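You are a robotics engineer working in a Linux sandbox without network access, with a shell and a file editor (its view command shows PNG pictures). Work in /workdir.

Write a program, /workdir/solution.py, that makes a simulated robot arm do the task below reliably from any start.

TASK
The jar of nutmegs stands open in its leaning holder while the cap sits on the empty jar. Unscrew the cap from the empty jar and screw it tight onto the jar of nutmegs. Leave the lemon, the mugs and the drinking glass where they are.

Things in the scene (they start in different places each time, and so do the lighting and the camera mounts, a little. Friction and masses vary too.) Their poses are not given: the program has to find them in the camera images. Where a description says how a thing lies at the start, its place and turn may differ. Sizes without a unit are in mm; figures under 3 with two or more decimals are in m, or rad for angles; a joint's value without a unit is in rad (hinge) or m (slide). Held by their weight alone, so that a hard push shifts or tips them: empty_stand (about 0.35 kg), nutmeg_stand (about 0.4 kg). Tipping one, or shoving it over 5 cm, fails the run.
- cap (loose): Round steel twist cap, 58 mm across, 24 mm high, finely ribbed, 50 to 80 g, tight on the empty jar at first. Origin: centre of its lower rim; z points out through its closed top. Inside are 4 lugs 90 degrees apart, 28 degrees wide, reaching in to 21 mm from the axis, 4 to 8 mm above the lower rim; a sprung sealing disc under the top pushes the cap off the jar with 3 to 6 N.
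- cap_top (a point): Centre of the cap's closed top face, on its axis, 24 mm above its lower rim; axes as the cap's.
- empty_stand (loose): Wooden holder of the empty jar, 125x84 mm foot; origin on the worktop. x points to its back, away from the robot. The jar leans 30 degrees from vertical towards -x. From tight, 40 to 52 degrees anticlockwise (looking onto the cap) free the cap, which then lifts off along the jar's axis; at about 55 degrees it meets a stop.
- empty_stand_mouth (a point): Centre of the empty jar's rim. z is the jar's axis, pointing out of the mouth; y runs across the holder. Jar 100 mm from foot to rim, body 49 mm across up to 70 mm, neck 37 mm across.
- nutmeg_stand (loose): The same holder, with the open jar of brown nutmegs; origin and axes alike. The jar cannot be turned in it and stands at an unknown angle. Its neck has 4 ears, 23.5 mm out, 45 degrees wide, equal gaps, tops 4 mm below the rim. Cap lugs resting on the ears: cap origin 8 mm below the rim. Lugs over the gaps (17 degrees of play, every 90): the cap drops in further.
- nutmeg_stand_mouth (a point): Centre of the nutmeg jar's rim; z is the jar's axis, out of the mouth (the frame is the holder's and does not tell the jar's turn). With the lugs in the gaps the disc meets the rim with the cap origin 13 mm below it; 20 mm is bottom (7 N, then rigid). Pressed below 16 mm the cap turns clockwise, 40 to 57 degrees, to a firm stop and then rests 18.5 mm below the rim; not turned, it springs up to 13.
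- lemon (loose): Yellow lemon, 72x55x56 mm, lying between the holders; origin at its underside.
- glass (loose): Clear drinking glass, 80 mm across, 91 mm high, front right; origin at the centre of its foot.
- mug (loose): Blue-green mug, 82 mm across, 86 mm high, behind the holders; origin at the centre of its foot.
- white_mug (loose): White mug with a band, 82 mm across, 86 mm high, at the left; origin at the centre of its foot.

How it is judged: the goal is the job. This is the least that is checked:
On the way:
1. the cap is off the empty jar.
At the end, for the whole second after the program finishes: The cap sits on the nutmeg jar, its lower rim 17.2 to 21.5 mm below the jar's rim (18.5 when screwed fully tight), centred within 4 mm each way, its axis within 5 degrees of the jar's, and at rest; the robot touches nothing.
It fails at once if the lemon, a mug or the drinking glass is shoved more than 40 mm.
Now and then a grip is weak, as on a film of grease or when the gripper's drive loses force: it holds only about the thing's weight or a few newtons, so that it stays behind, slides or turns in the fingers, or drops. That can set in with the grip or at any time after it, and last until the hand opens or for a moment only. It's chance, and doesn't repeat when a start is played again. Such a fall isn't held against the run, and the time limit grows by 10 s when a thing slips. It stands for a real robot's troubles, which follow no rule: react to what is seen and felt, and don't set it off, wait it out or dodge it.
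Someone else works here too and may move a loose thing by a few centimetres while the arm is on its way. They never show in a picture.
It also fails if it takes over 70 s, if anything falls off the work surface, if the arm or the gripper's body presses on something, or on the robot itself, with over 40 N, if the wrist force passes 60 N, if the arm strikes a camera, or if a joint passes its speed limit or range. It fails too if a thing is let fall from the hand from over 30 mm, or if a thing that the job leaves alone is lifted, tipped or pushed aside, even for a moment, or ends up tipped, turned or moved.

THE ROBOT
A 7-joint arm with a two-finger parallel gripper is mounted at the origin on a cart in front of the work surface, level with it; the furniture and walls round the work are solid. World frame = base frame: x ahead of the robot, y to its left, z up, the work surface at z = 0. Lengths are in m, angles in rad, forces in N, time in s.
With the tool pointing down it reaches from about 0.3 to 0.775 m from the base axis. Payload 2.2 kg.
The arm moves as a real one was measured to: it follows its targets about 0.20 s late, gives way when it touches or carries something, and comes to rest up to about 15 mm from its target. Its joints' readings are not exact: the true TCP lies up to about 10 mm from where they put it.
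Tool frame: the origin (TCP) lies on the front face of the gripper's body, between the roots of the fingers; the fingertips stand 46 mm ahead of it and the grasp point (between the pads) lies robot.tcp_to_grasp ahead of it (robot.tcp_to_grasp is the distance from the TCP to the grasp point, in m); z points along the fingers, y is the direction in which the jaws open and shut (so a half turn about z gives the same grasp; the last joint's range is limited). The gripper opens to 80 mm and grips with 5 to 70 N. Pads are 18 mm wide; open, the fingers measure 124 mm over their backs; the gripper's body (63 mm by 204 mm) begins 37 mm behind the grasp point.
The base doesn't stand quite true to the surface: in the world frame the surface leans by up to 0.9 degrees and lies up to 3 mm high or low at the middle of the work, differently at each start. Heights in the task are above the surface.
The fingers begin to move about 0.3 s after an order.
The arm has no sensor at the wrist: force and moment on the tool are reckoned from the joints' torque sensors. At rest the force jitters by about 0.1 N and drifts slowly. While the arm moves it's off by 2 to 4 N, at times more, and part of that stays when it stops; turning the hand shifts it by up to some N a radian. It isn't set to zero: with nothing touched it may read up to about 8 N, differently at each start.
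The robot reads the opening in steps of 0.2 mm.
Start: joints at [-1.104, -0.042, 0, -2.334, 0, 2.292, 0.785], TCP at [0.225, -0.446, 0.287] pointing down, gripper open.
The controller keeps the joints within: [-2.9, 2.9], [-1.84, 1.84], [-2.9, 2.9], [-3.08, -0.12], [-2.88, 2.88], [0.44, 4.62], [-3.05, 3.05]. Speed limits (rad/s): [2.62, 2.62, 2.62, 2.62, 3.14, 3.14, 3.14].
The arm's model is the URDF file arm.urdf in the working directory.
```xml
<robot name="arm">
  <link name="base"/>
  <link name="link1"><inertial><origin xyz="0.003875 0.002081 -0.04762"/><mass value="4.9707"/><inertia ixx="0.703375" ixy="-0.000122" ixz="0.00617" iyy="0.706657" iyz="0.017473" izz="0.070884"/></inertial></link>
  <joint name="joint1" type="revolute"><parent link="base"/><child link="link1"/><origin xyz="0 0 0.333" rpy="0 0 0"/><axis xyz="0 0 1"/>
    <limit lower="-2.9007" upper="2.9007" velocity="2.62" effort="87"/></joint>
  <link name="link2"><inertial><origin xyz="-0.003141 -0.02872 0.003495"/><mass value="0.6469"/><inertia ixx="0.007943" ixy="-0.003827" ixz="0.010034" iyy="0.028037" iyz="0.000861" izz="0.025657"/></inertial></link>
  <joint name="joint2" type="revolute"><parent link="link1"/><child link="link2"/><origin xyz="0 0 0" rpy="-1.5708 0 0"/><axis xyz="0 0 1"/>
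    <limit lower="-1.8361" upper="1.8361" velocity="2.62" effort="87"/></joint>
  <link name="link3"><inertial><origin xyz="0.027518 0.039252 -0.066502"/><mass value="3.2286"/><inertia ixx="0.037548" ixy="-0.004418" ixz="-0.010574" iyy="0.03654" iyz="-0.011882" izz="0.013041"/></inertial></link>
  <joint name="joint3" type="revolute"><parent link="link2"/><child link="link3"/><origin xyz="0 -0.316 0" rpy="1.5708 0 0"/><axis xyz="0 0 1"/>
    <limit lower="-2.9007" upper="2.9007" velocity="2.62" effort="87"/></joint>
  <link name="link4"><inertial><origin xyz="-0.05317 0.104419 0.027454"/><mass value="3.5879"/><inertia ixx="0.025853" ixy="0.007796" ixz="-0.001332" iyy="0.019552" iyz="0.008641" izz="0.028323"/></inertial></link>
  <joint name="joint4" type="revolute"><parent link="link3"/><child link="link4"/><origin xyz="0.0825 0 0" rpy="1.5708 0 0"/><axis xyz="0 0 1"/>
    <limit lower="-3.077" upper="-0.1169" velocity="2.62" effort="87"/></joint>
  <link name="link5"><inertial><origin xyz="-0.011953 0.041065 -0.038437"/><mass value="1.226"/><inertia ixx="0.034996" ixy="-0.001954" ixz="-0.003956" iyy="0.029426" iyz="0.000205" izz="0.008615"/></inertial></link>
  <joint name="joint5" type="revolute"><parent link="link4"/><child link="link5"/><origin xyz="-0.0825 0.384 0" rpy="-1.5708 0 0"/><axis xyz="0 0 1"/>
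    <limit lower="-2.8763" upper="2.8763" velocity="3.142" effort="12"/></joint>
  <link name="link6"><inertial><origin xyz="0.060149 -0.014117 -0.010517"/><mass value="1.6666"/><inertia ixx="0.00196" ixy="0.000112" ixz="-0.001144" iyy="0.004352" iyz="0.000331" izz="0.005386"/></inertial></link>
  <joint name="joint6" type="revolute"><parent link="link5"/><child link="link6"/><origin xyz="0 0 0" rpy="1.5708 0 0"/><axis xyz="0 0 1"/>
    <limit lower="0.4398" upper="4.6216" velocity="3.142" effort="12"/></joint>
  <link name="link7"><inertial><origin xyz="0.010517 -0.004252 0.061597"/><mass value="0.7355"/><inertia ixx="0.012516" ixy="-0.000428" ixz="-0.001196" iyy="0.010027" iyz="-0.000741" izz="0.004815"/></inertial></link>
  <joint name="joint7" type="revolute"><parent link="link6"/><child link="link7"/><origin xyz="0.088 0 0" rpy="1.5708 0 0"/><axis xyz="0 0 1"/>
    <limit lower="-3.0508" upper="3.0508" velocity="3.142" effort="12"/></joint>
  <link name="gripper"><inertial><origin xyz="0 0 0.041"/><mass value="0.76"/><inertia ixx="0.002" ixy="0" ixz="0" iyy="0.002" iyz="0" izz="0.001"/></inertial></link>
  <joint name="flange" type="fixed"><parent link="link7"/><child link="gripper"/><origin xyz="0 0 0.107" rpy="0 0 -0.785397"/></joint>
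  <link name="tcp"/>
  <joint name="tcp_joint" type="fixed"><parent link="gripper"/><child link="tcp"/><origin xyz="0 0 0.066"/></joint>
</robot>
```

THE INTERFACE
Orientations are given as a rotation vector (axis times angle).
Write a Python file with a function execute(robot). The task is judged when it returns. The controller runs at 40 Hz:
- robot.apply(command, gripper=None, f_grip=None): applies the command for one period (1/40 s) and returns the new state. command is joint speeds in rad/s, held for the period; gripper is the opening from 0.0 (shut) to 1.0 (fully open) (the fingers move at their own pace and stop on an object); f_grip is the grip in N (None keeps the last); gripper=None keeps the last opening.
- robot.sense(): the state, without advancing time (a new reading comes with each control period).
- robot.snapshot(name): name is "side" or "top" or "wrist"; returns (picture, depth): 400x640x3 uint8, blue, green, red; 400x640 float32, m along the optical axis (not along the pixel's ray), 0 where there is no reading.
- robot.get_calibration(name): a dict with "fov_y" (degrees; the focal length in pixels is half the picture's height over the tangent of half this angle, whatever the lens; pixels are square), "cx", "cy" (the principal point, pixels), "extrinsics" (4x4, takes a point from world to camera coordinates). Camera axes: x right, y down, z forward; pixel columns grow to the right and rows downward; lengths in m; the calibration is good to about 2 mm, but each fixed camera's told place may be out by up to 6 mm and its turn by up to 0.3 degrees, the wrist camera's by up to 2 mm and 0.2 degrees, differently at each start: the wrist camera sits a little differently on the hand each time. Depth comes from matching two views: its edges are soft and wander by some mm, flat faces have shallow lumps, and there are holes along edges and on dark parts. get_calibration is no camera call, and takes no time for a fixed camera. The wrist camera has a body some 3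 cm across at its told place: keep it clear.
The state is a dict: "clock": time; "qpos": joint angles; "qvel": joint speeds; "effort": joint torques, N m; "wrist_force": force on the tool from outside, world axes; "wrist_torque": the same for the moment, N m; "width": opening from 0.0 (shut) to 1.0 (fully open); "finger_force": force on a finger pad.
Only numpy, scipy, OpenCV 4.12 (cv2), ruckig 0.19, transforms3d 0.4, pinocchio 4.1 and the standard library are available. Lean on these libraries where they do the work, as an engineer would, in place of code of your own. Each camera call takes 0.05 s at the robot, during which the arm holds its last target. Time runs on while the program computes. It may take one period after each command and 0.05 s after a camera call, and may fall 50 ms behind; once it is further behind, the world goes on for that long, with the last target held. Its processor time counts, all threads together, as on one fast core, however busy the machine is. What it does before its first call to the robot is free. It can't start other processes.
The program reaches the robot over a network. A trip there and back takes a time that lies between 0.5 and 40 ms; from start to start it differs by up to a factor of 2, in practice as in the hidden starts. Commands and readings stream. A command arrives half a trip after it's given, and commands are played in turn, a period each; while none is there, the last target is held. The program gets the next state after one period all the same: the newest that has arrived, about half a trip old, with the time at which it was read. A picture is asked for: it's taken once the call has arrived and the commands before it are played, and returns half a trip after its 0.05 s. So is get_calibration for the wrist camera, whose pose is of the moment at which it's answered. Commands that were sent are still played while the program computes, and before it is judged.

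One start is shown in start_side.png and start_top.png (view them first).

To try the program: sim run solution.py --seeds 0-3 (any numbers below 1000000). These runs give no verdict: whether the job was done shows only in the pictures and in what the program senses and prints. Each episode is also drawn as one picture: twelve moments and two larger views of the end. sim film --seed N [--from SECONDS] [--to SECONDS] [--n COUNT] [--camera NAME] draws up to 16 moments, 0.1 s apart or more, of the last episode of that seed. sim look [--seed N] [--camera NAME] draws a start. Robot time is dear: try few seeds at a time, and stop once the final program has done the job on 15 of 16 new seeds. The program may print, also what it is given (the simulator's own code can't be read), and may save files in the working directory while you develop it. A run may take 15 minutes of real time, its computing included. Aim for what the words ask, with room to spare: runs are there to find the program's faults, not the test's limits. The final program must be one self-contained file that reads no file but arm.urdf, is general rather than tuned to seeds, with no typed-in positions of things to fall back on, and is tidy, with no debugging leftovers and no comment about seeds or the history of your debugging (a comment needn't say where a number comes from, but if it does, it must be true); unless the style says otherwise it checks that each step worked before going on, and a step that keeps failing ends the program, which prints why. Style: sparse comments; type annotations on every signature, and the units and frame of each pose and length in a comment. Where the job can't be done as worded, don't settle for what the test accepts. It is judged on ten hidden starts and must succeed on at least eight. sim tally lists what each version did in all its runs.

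View /workdir/start_side.png

View /workdir/start_top.png

```bash
cd /workdir; ls -la; sim --help; nproc; python3 -V; pip list 2>/dev/null
```

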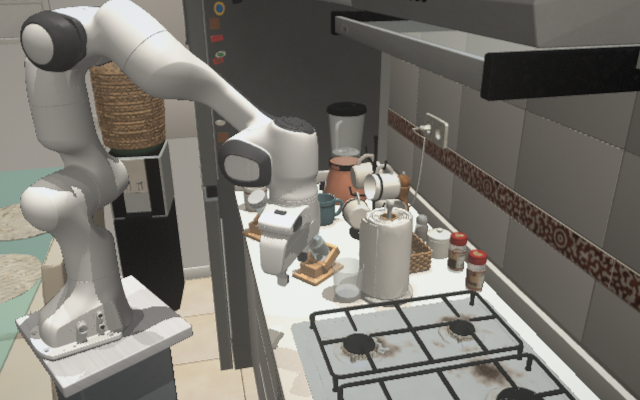

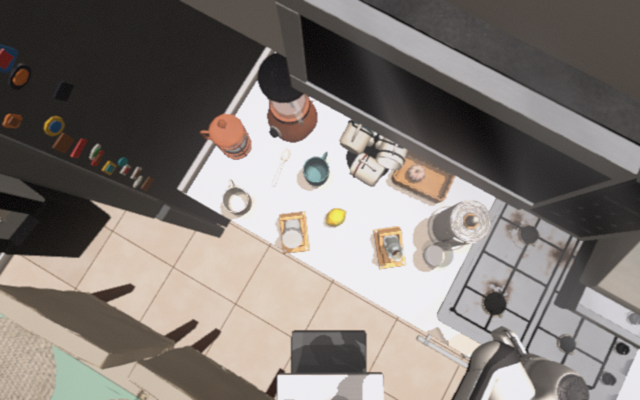

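```text
total 724
drwxr-xr-x  3 agent agent   4096 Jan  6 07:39 .
drwxr-xr-x 23 root  root    4096 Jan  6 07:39 ..
-rw-r--r--  1 agent agent   3567 Jan  1  1970 arm.urdf
drwxr-xr-x  2 agent agent   4096 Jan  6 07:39 pics
-rw-r--r--  1 agent agent 343061 Jan  1  1970 start_side.png
-rw-r--r--  1 agent agent 380860 Jan  1  1970 start_top.png
usage: sim [-h] {run,look,film,tally} ...

positional arguments:
  {run,look,film,tally}

options:
  -h, --help            show this help message and exit
4
Python 3.13.15
```

```bash
cd /workdir; ls pics; for c in run look film tally; do sim $c --help; done; python3 -c "import cv2, pinocchio, ruckig, scipy; print('ok')"; python3 -c "import matplotlib"; sim tally
```

```bash
cd /workdir; sim look --seed 1 --camera top;  sim look --seed 2 --camera wrist; sim look --seed 3; ls pics
```

```text
usage: sim run [-h] [--seeds SEEDS] [--film] program

positional arguments:
  program

options:
  -h, --help     show this help message and exit
  --seeds SEEDS
  --film
usage: sim look [-h] [--seed SEED] [--camera CAMERA]

options:
  -h, --help       show this help message and exit
  --seed SEED
  --camera CAMERA
usage: sim film [-h] [--seed SEED] [--from START] [--to STOP] [--n N]
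                [--camera CAMERA]

options:
  -h, --help       show this help message and exit
  --seed SEED
  --from START
  --to STOP
  --n N
  --camera CAMERA
usage: sim tally [-h] [program]

positional arguments:
  program

options:
  -h, --help  show this help message and exit
ok
no runs yet
Traceback (most recent call last):
  File "<string>", line 1, in <module>
    import matplotlib
ModuleNotFoundError: No module named 'matplotlib'
```

```text
picture: /workdir/pics/look_1.png
picture: /workdir/pics/look_2.png
picture: /workdir/pics/look_3.png
look_1.png
look_2.png
look_3.png
```

View /workdir/pics/look_1.png

View /workdir/pics/look_2.png

View /workdir/pics/look_3.png

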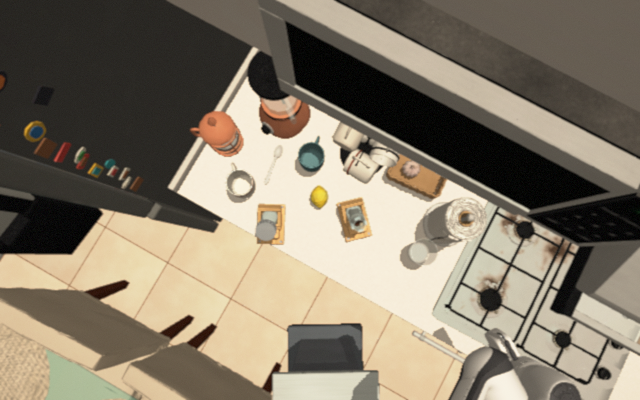

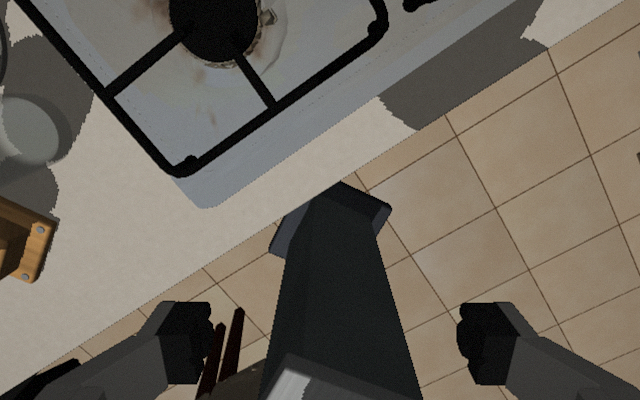

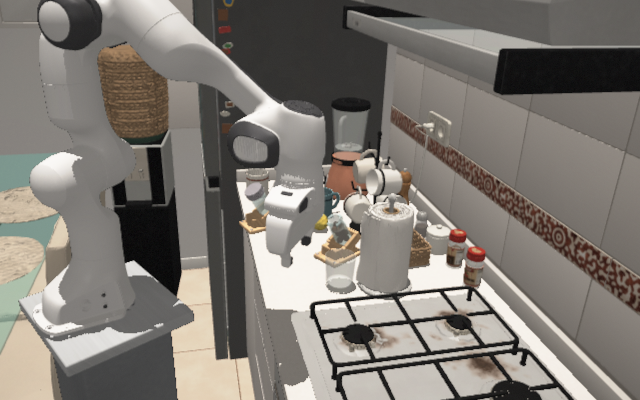

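```bash
cd /workdir; mkdir -p dev data; cat > dev/probe.py <<'E'
import numpy as np, pickle, time, os
def execute(robot):
    d={}
    s=robot.sense(); print(s, robot.tcp_to_grasp, [a for a in dir(robot) if not a.startswith('_')])
    for n in ('top','side','wrist'):
        d[n]=(robot.snapshot(n),robot.get_calibration(n))
        print(n,d[n][1], robot.sense()['clock'])
    d['s']=s
    pickle.dump(d,open('data/probe_%d.pkl'%int(time.time()*1000),'wb'))
E
sim run dev/probe.py --seeds 0-3; ls data pics
```

```text
seed 0: ran (1.47 s)
  peaks (forces smoothed over 0.04 s; joint_speed as a share of its limit): {'wrist_N': 0.06, 'joint_speed': 0.0}
  printed:
    {'clock': 0.0, 'qpos': array([-1.10410158e+00, -4.02796831e-02,  1.11602868e-04, -2.33359834e+00,
           -1.90766475e-08,  2.29231551e+00,  7.85403410e-01]), 'qvel': array([-1.33740680e-03, -4.90214200e-04, -1.37425789e-03, -2.33768321e-04,
            7.16645659e-04,  2.15675376e-03,  4.72782992e-05]), 'effort': array([ -1.1307589 , -28.01200318,  -1.14733087,  22.10939684,
             0.29413177,   2.68879848,   0.04891585]), 'wrist_force': array([ 1.47068901,  1.42239973, -2.29294035]), 'wrist_torque': array([ 0.21263261, -0.14304178,  0.04675203]), 'finger_force': 0.0, 'width': 0.9997267080745342} 0.0374 ['Unreachable', 'apply', 'get_calibration', 'sense', 'snapshot', 'tcp_to_grasp']
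    top {'fov_y': 48.14400338025549, 'cx': 326.2012601510576, 'cy': 197.5181006888702, 'extrinsics': array([[ 0.00262101, -0.99997749, -0.00617592,  0.01028164],
           [-0.98837734, -0.00165178, -0.15201153,  0.70280042],
           [ 0.15199791,  0.00650256, -0.98835942,  1.31274471],
           [ 0.        ,  0.        ,  0.        ,  1.        ]])} 0.0583
    side {'fov_y': 40.6375140769481, 'cx': 313.75823638861226, 'cy': 197.86871672211734, 'extrinsics': array([[ 0.71951675, -0.69391601, -0.0278607 , -0.49580387],
           [-0.28552889, -0.2590164 , -0.92270459,  0.28537125],
           [ 0.63306311,  0.67185644, -0.38449971,  1.29099907],
           [ 0.        ,  0.        ,  0.        ,  1.        ]])} 0.1083
    wrist {'fov_y': 59.99378650765952, 'cx': 322.8267611584482, 'cy': 196.09375426003456, 'extrinsics': array([[-8.93127494e-01, -4.49802707e-01,  8.96552848e-04,
             3.14808680e-03],
           [-4.21803168e-01,  8.38220593e-01,  3.45641902e-01,
             4.24584378e-01],
           [-1.56222172e-01,  3.08324117e-01, -9.38366065e-01,
             5.11387887e-01],
           [ 0.00000000e+00,  0.00000000e+00,  0.00000000e+00,
             1.00000000e+00]])} 0.1667
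seed 1: ran (1.48 s)
  peaks (forces smoothed over 0.04 s; joint_speed as a share of its limit): {'wrist_N': 0.03, 'joint_speed': 0.0}
  printed:
    {'clock': 0.0, 'qpos': array([-1.10409948e+00, -4.02799263e-02,  1.00429554e-04, -2.33360163e+00,
            6.11763759e-07,  2.29232164e+00,  7.85399232e-01]), 'qvel': array([-0.00110917, -0.00035479,  0.00133911,  0.00094608,  0.00090358,
            0.00047534,  0.00060159]), 'effort': array([  0.96033023, -27.14342051,   0.94757682,  20.44520625,
             0.48327367,   2.12242088,  -0.04717841]), 'wrist_force': array([-0.17614428, -2.35723658, -0.61827963]), 'wrist_torque': array([-0.01135368,  0.00649034, -0.04387372]), 'finger_force': 0.0, 'width': 0.9997267080745342} 0.0374 ['Unreachable', 'apply', 'get_calibration', 'sense', 'snapshot', 'tcp_to_grasp']
    top {'fov_y': 48.14400338025549, 'cx': 326.2012601510576, 'cy': 197.5181006888702, 'extrinsics': array([[-0.0191042 , -0.99980348,  0.00529497,  0.00745715],
           [-0.99311478,  0.01836366, -0.11569702,  0.67010846],
           [ 0.11557705, -0.00746881, -0.99327044,  1.33062898],
           [ 0.        ,  0.        ,  0.        ,  1.        ]])} 0.0583
    side {'fov_y': 40.6375140769481, 'cx': 313.75823638861226, 'cy': 197.86871672211734, 'extrinsics': array([[ 0.72359338, -0.68999752, -0.01777741, -0.50795906],
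           [-0.30341133, -0.29483929, -0.90609677,  0.27652808],
           [ 0.61996305,  0.6610395 , -0.42269682,  1.29589429],
           [ 0.        ,  0.        ,  0.        ,  1.        ]])} 0.1167
    wrist {'fov_y': 59.99378650765952, 'cx': 322.8267611584482, 'cy': 196.09375426003456, 'extrinsics': array([[-8.93131069e-01, -4.49795610e-01,  8.96244351e-04,
             3.14758559e-03],
           [-4.21796785e-01,  8.38224260e-01,  3.45640800e-01,
             4.24584434e-01],
           [-1.56218968e-01,  3.08324504e-01, -9.38366471e-01,
             5.11387471e-01],
           [ 0.00000000e+00,  0.00000000e+00,  0.00000000e+00,
             1.00000000e+00]])} 0.1833
seed 2: ran (1.47 s)
  peaks (forces smoothed over 0.04 s; joint_speed as a share of its limit): {'wrist_N': 0.05, 'joint_speed': 0.0}
  printed:
    {'clock': 0.0, 'qpos': array([-1.10409487e+00, -4.02768899e-02,  1.21920095e-04, -2.33359790e+00,
           -1.81514099e-06,  2.29232260e+00,  7.85400497e-01]), 'qvel': array([ 7.69526549e-04,  4.76464792e-04,  9.63125562e-04, -9.23405516e-04,
            8.63823659e-04, -8.13085665e-05, -2.02192784e-04]), 'effort': array([-1.31673871e-01, -2.78367660e+01, -1.59832831e-01,  2.17585580e+01,
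            3.47738428e-01,  2.47364397e+00, -6.98518706e-03]), 'wrist_force': array([-0.12251424, -0.07507186, -2.23419131]), 'wrist_torque': array([ 6.47384034e-02, -1.61709615e-01, -1.12888643e-05]), 'finger_force': 0.0, 'width': 0.9997267080745342} 0.0374 ['Unreachable', 'apply', 'get_calibration', 'sense', 'snapshot', 'tcp_to_grasp']
    top {'fov_y': 48.14400338025549, 'cx': 326.2012601510576, 'cy': 197.5181006888702, 'extrinsics': array([[-0.02912612, -0.9994206 , -0.01761083,  0.02057528],
           [-0.9881358 ,  0.0314462 , -0.1503289 ,  0.68608649],
           [ 0.15079559,  0.01302339, -0.98847918,  1.33660265],
           [ 0.        ,  0.        ,  0.        ,  1.        ]])} 0.0583
    side {'fov_y': 40.6375140769481, 'cx': 313.75823638861226, 'cy': 197.86871672211734, 'extrinsics': array([[ 0.73071303, -0.68225314, -0.02427194, -0.49686589],
           [-0.27369681, -0.26019545, -0.92595269,  0.30500809],
           [ 0.62541868,  0.68324885, -0.37685871,  1.28738633],
           [ 0.        ,  0.        ,  0.        ,  1.        ]])} 0.1083
    wrist {'fov_y': 59.99378650765952, 'cx': 322.8267611584482, 'cy': 196.09375426003456, 'extrinsics': array([[-8.93121427e-01, -4.49814754e-01,  8.96908214e-04,
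             3.14767183e-03],
           [-4.21814253e-01,  8.38214740e-01,  3.45642569e-01,
             4.24585326e-01],
           [-1.56226929e-01,  3.08322455e-01, -9.38365819e-01,
             5.11386964e-01],
           [ 0.00000000e+00,  0.00000000e+00,  0.00000000e+00,
             1.00000000e+00]])} 0.1667
seed 3: ran (1.47 s)
  peaks (forces smoothed over 0.04 s; joint_speed as a share of its limit): {'wrist_N': 0.05, 'joint_speed': 0.0}
  printed:
    {'clock': 0.0, 'qpos': array([-1.10408769e+00, -4.02892593e-02,  1.44190429e-04, -2.33359930e+00,
            3.54619520e-06,  2.29231832e+00,  7.85401250e-01]), 'qvel': array([ 1.50513736e-04,  4.27386347e-04, -4.00663707e-04, -5.49585172e-04,
           -2.09156781e-05, -6.31081845e-04, -2.21531651e-05]), 'effort': array([ -1.03542679, -26.23213955,  -1.07993952,  20.09278067,
             0.42917345,   2.13059971,   0.04596584]), 'wrist_force': array([0.97578114, 0.65979859, 1.387522  ]), 'wrist_torque': array([-0.01279491, -0.07947823,  0.04009866]), 'finger_force': 0.0, 'width': 0.9997267080745342} 0.0374 ['Unreachable', 'apply', 'get_calibration', 'sense', 'snapshot', 'tcp_to_grasp']
    top {'fov_y': 48.14400338025549, 'cx': 326.2012601510576, 'cy': 197.5181006888702, 'extrinsics': array([[-0.01230759, -0.9998851 , -0.00884889,  0.00823593],
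           [-0.98861954,  0.01349491, -0.1498309 ,  0.68170342],
           [ 0.1499331 ,  0.00690412, -0.98867204,  1.32832822],
           [ 0.        ,  0.        ,  0.        ,  1.        ]])} 0.0583
    side {'fov_y': 40.6375140769481, 'cx': 313.75823638861226, 'cy': 197.86871672211734, 'extrinsics': array([[ 0.73619549, -0.67574247,  0.03726023, -0.50828437],
           [-0.23646137, -0.30842084, -0.92139167,  0.24256067],
           [ 0.63411531,  0.66951379, -0.38684502,  1.29698953],
           [ 0.        ,  0.        ,  0.        ,  1.        ]])} 0.1083
    wrist {'fov_y': 59.99378650765952, 'cx': 322.8267611584482, 'cy': 196.09375426003456, 'extrinsics': array([[-8.93105989e-01, -4.49845401e-01,  8.98040878e-04,
             3.14738555e-03],
           [-4.21844122e-01,  8.38203312e-01,  3.45633829e-01,
             4.24586590e-01],
           [-1.56234529e-01,  3.08308809e-01, -9.38369037e-01,
             5.11389313e-01],
           [ 0.00000000e+00,  0.00000000e+00,  0.00000000e+00,
             1.00000000e+00]])} 0.175
4 run
data:
probe_1799221262385.pkl
probe_1799221262405.pkl
probe_1799221262468.pkl
probe_1799221263564.pkl

pics:
look_1.png
look_2.png
look_3.png
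```

```bash
cd /workdir; cat > dev/u.py <<'E'
import numpy as np, cv2, pickle, glob
def cloud(dep,cal):
    f=200/np.tan(np.radians(cal['fov_y']/2)); v,u=np.mgrid[:400,:640]
    P=np.stack([(u-cal['cx'])/f*dep,(v-cal['cy'])/f*dep,dep],-1)
    T=np.linalg.inv(cal['extrinsics']); return P@T[:3,:3].T+T[:3,3]
E
cat > dev/v1.py <<'E'
from u import *
import pinocchio as pin
rows=[];hs=[]
for f in sorted(glob.glob('data/probe*')):
    d=pickle.load(open(f,'rb'))
    (im,dep),cal=d['top']; P=cloud(dep,cal)
    h=cv2.applyColorMap(np.clip((P[...,2]+.02)/.2*255,0,255).astype('u1'),cv2.COLORMAP_JET); h[dep==0]=0
    sl=np.s_[140:290,200:470]
    rows.append(np.hstack([cv2.resize(x[sl],None,fx=3,fy=3,interpolation=cv2.INTER_NEAREST) for x in (im,h)]))
cv2.imwrite('pics/a.png',np.vstack(rows))
m=pin.buildModelFromUrdf('arm.urdf');D=m.createData();pin.framesForwardKinematics(m,D,d['s']['qpos'])
T=D.oMf[m.getFrameId('tcp')].homogeneous
np.set_printoptions(precision=4,suppress=True)
print(T,np.linalg.inv(T)@np.linalg.inv(d['wrist'][1]['extrinsics']))
for n in('top','side'):print(np.linalg.inv(d[n][1]['extrinsics']))
# ortho height map
H=np.zeros((600,800,3),'u1')
for n in('side','top'):
    (im,dep),cal=d[n];P=cloud(dep,cal)[dep>0]; P=P[np.argsort(P[:,2])];P=P[P[:,2]>-.05]
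    c=cv2.applyColorMap(np.clip(P[:,2]/.7*255,0,255).astype('u1')[:,None],cv2.COLORMAP_JET)[:,0]
    for p,cc in zip(P,c): cv2.circle(H,(int(400-p[1]*400),int(500-p[0]*400)),1,cc.tolist(),-1)
for k in range(-10,11):
    cv2.line(H,(400+40*k,0),(400+40*k,600),(90,90,90) if k else (255,255,255));cv2.line(H,(0,500-40*k),(800,500-40*k),(90,90,90) if k else (255,255,255))
cv2.imwrite('pics/b.png',H)
E
python3 dev/v1.py
```

View /workdir/pics/a.png

View /workdir/pics/b.png

```text
[[ 0.45   -0.893  -0.0004  0.2251]
 [-0.893  -0.45    0.0009 -0.4466]
 [-0.001  -0.     -1.      0.2869]
 [ 0.      0.      0.      1.    ]] [[-0.0003 -0.9387 -0.3447  0.075 ]
 [ 1.     -0.0006  0.0008 -0.0033]
 [-0.0009 -0.3447  0.9387 -0.0463]
 [ 0.      0.      0.      1.    ]]
[[ 0.0026 -0.9884  0.152   0.4951]
 [-1.     -0.0017  0.0065  0.0029]
 [-0.0062 -0.152  -0.9884  1.4044]
 [ 0.      0.      0.      1.    ]]
[[ 0.7195 -0.2855  0.6331 -0.3791]
 [-0.6939 -0.259   0.6719 -1.1375]
 [-0.0279 -0.9227 -0.3845  0.7459]
 [ 0.      0.      0.      1.    ]]
```

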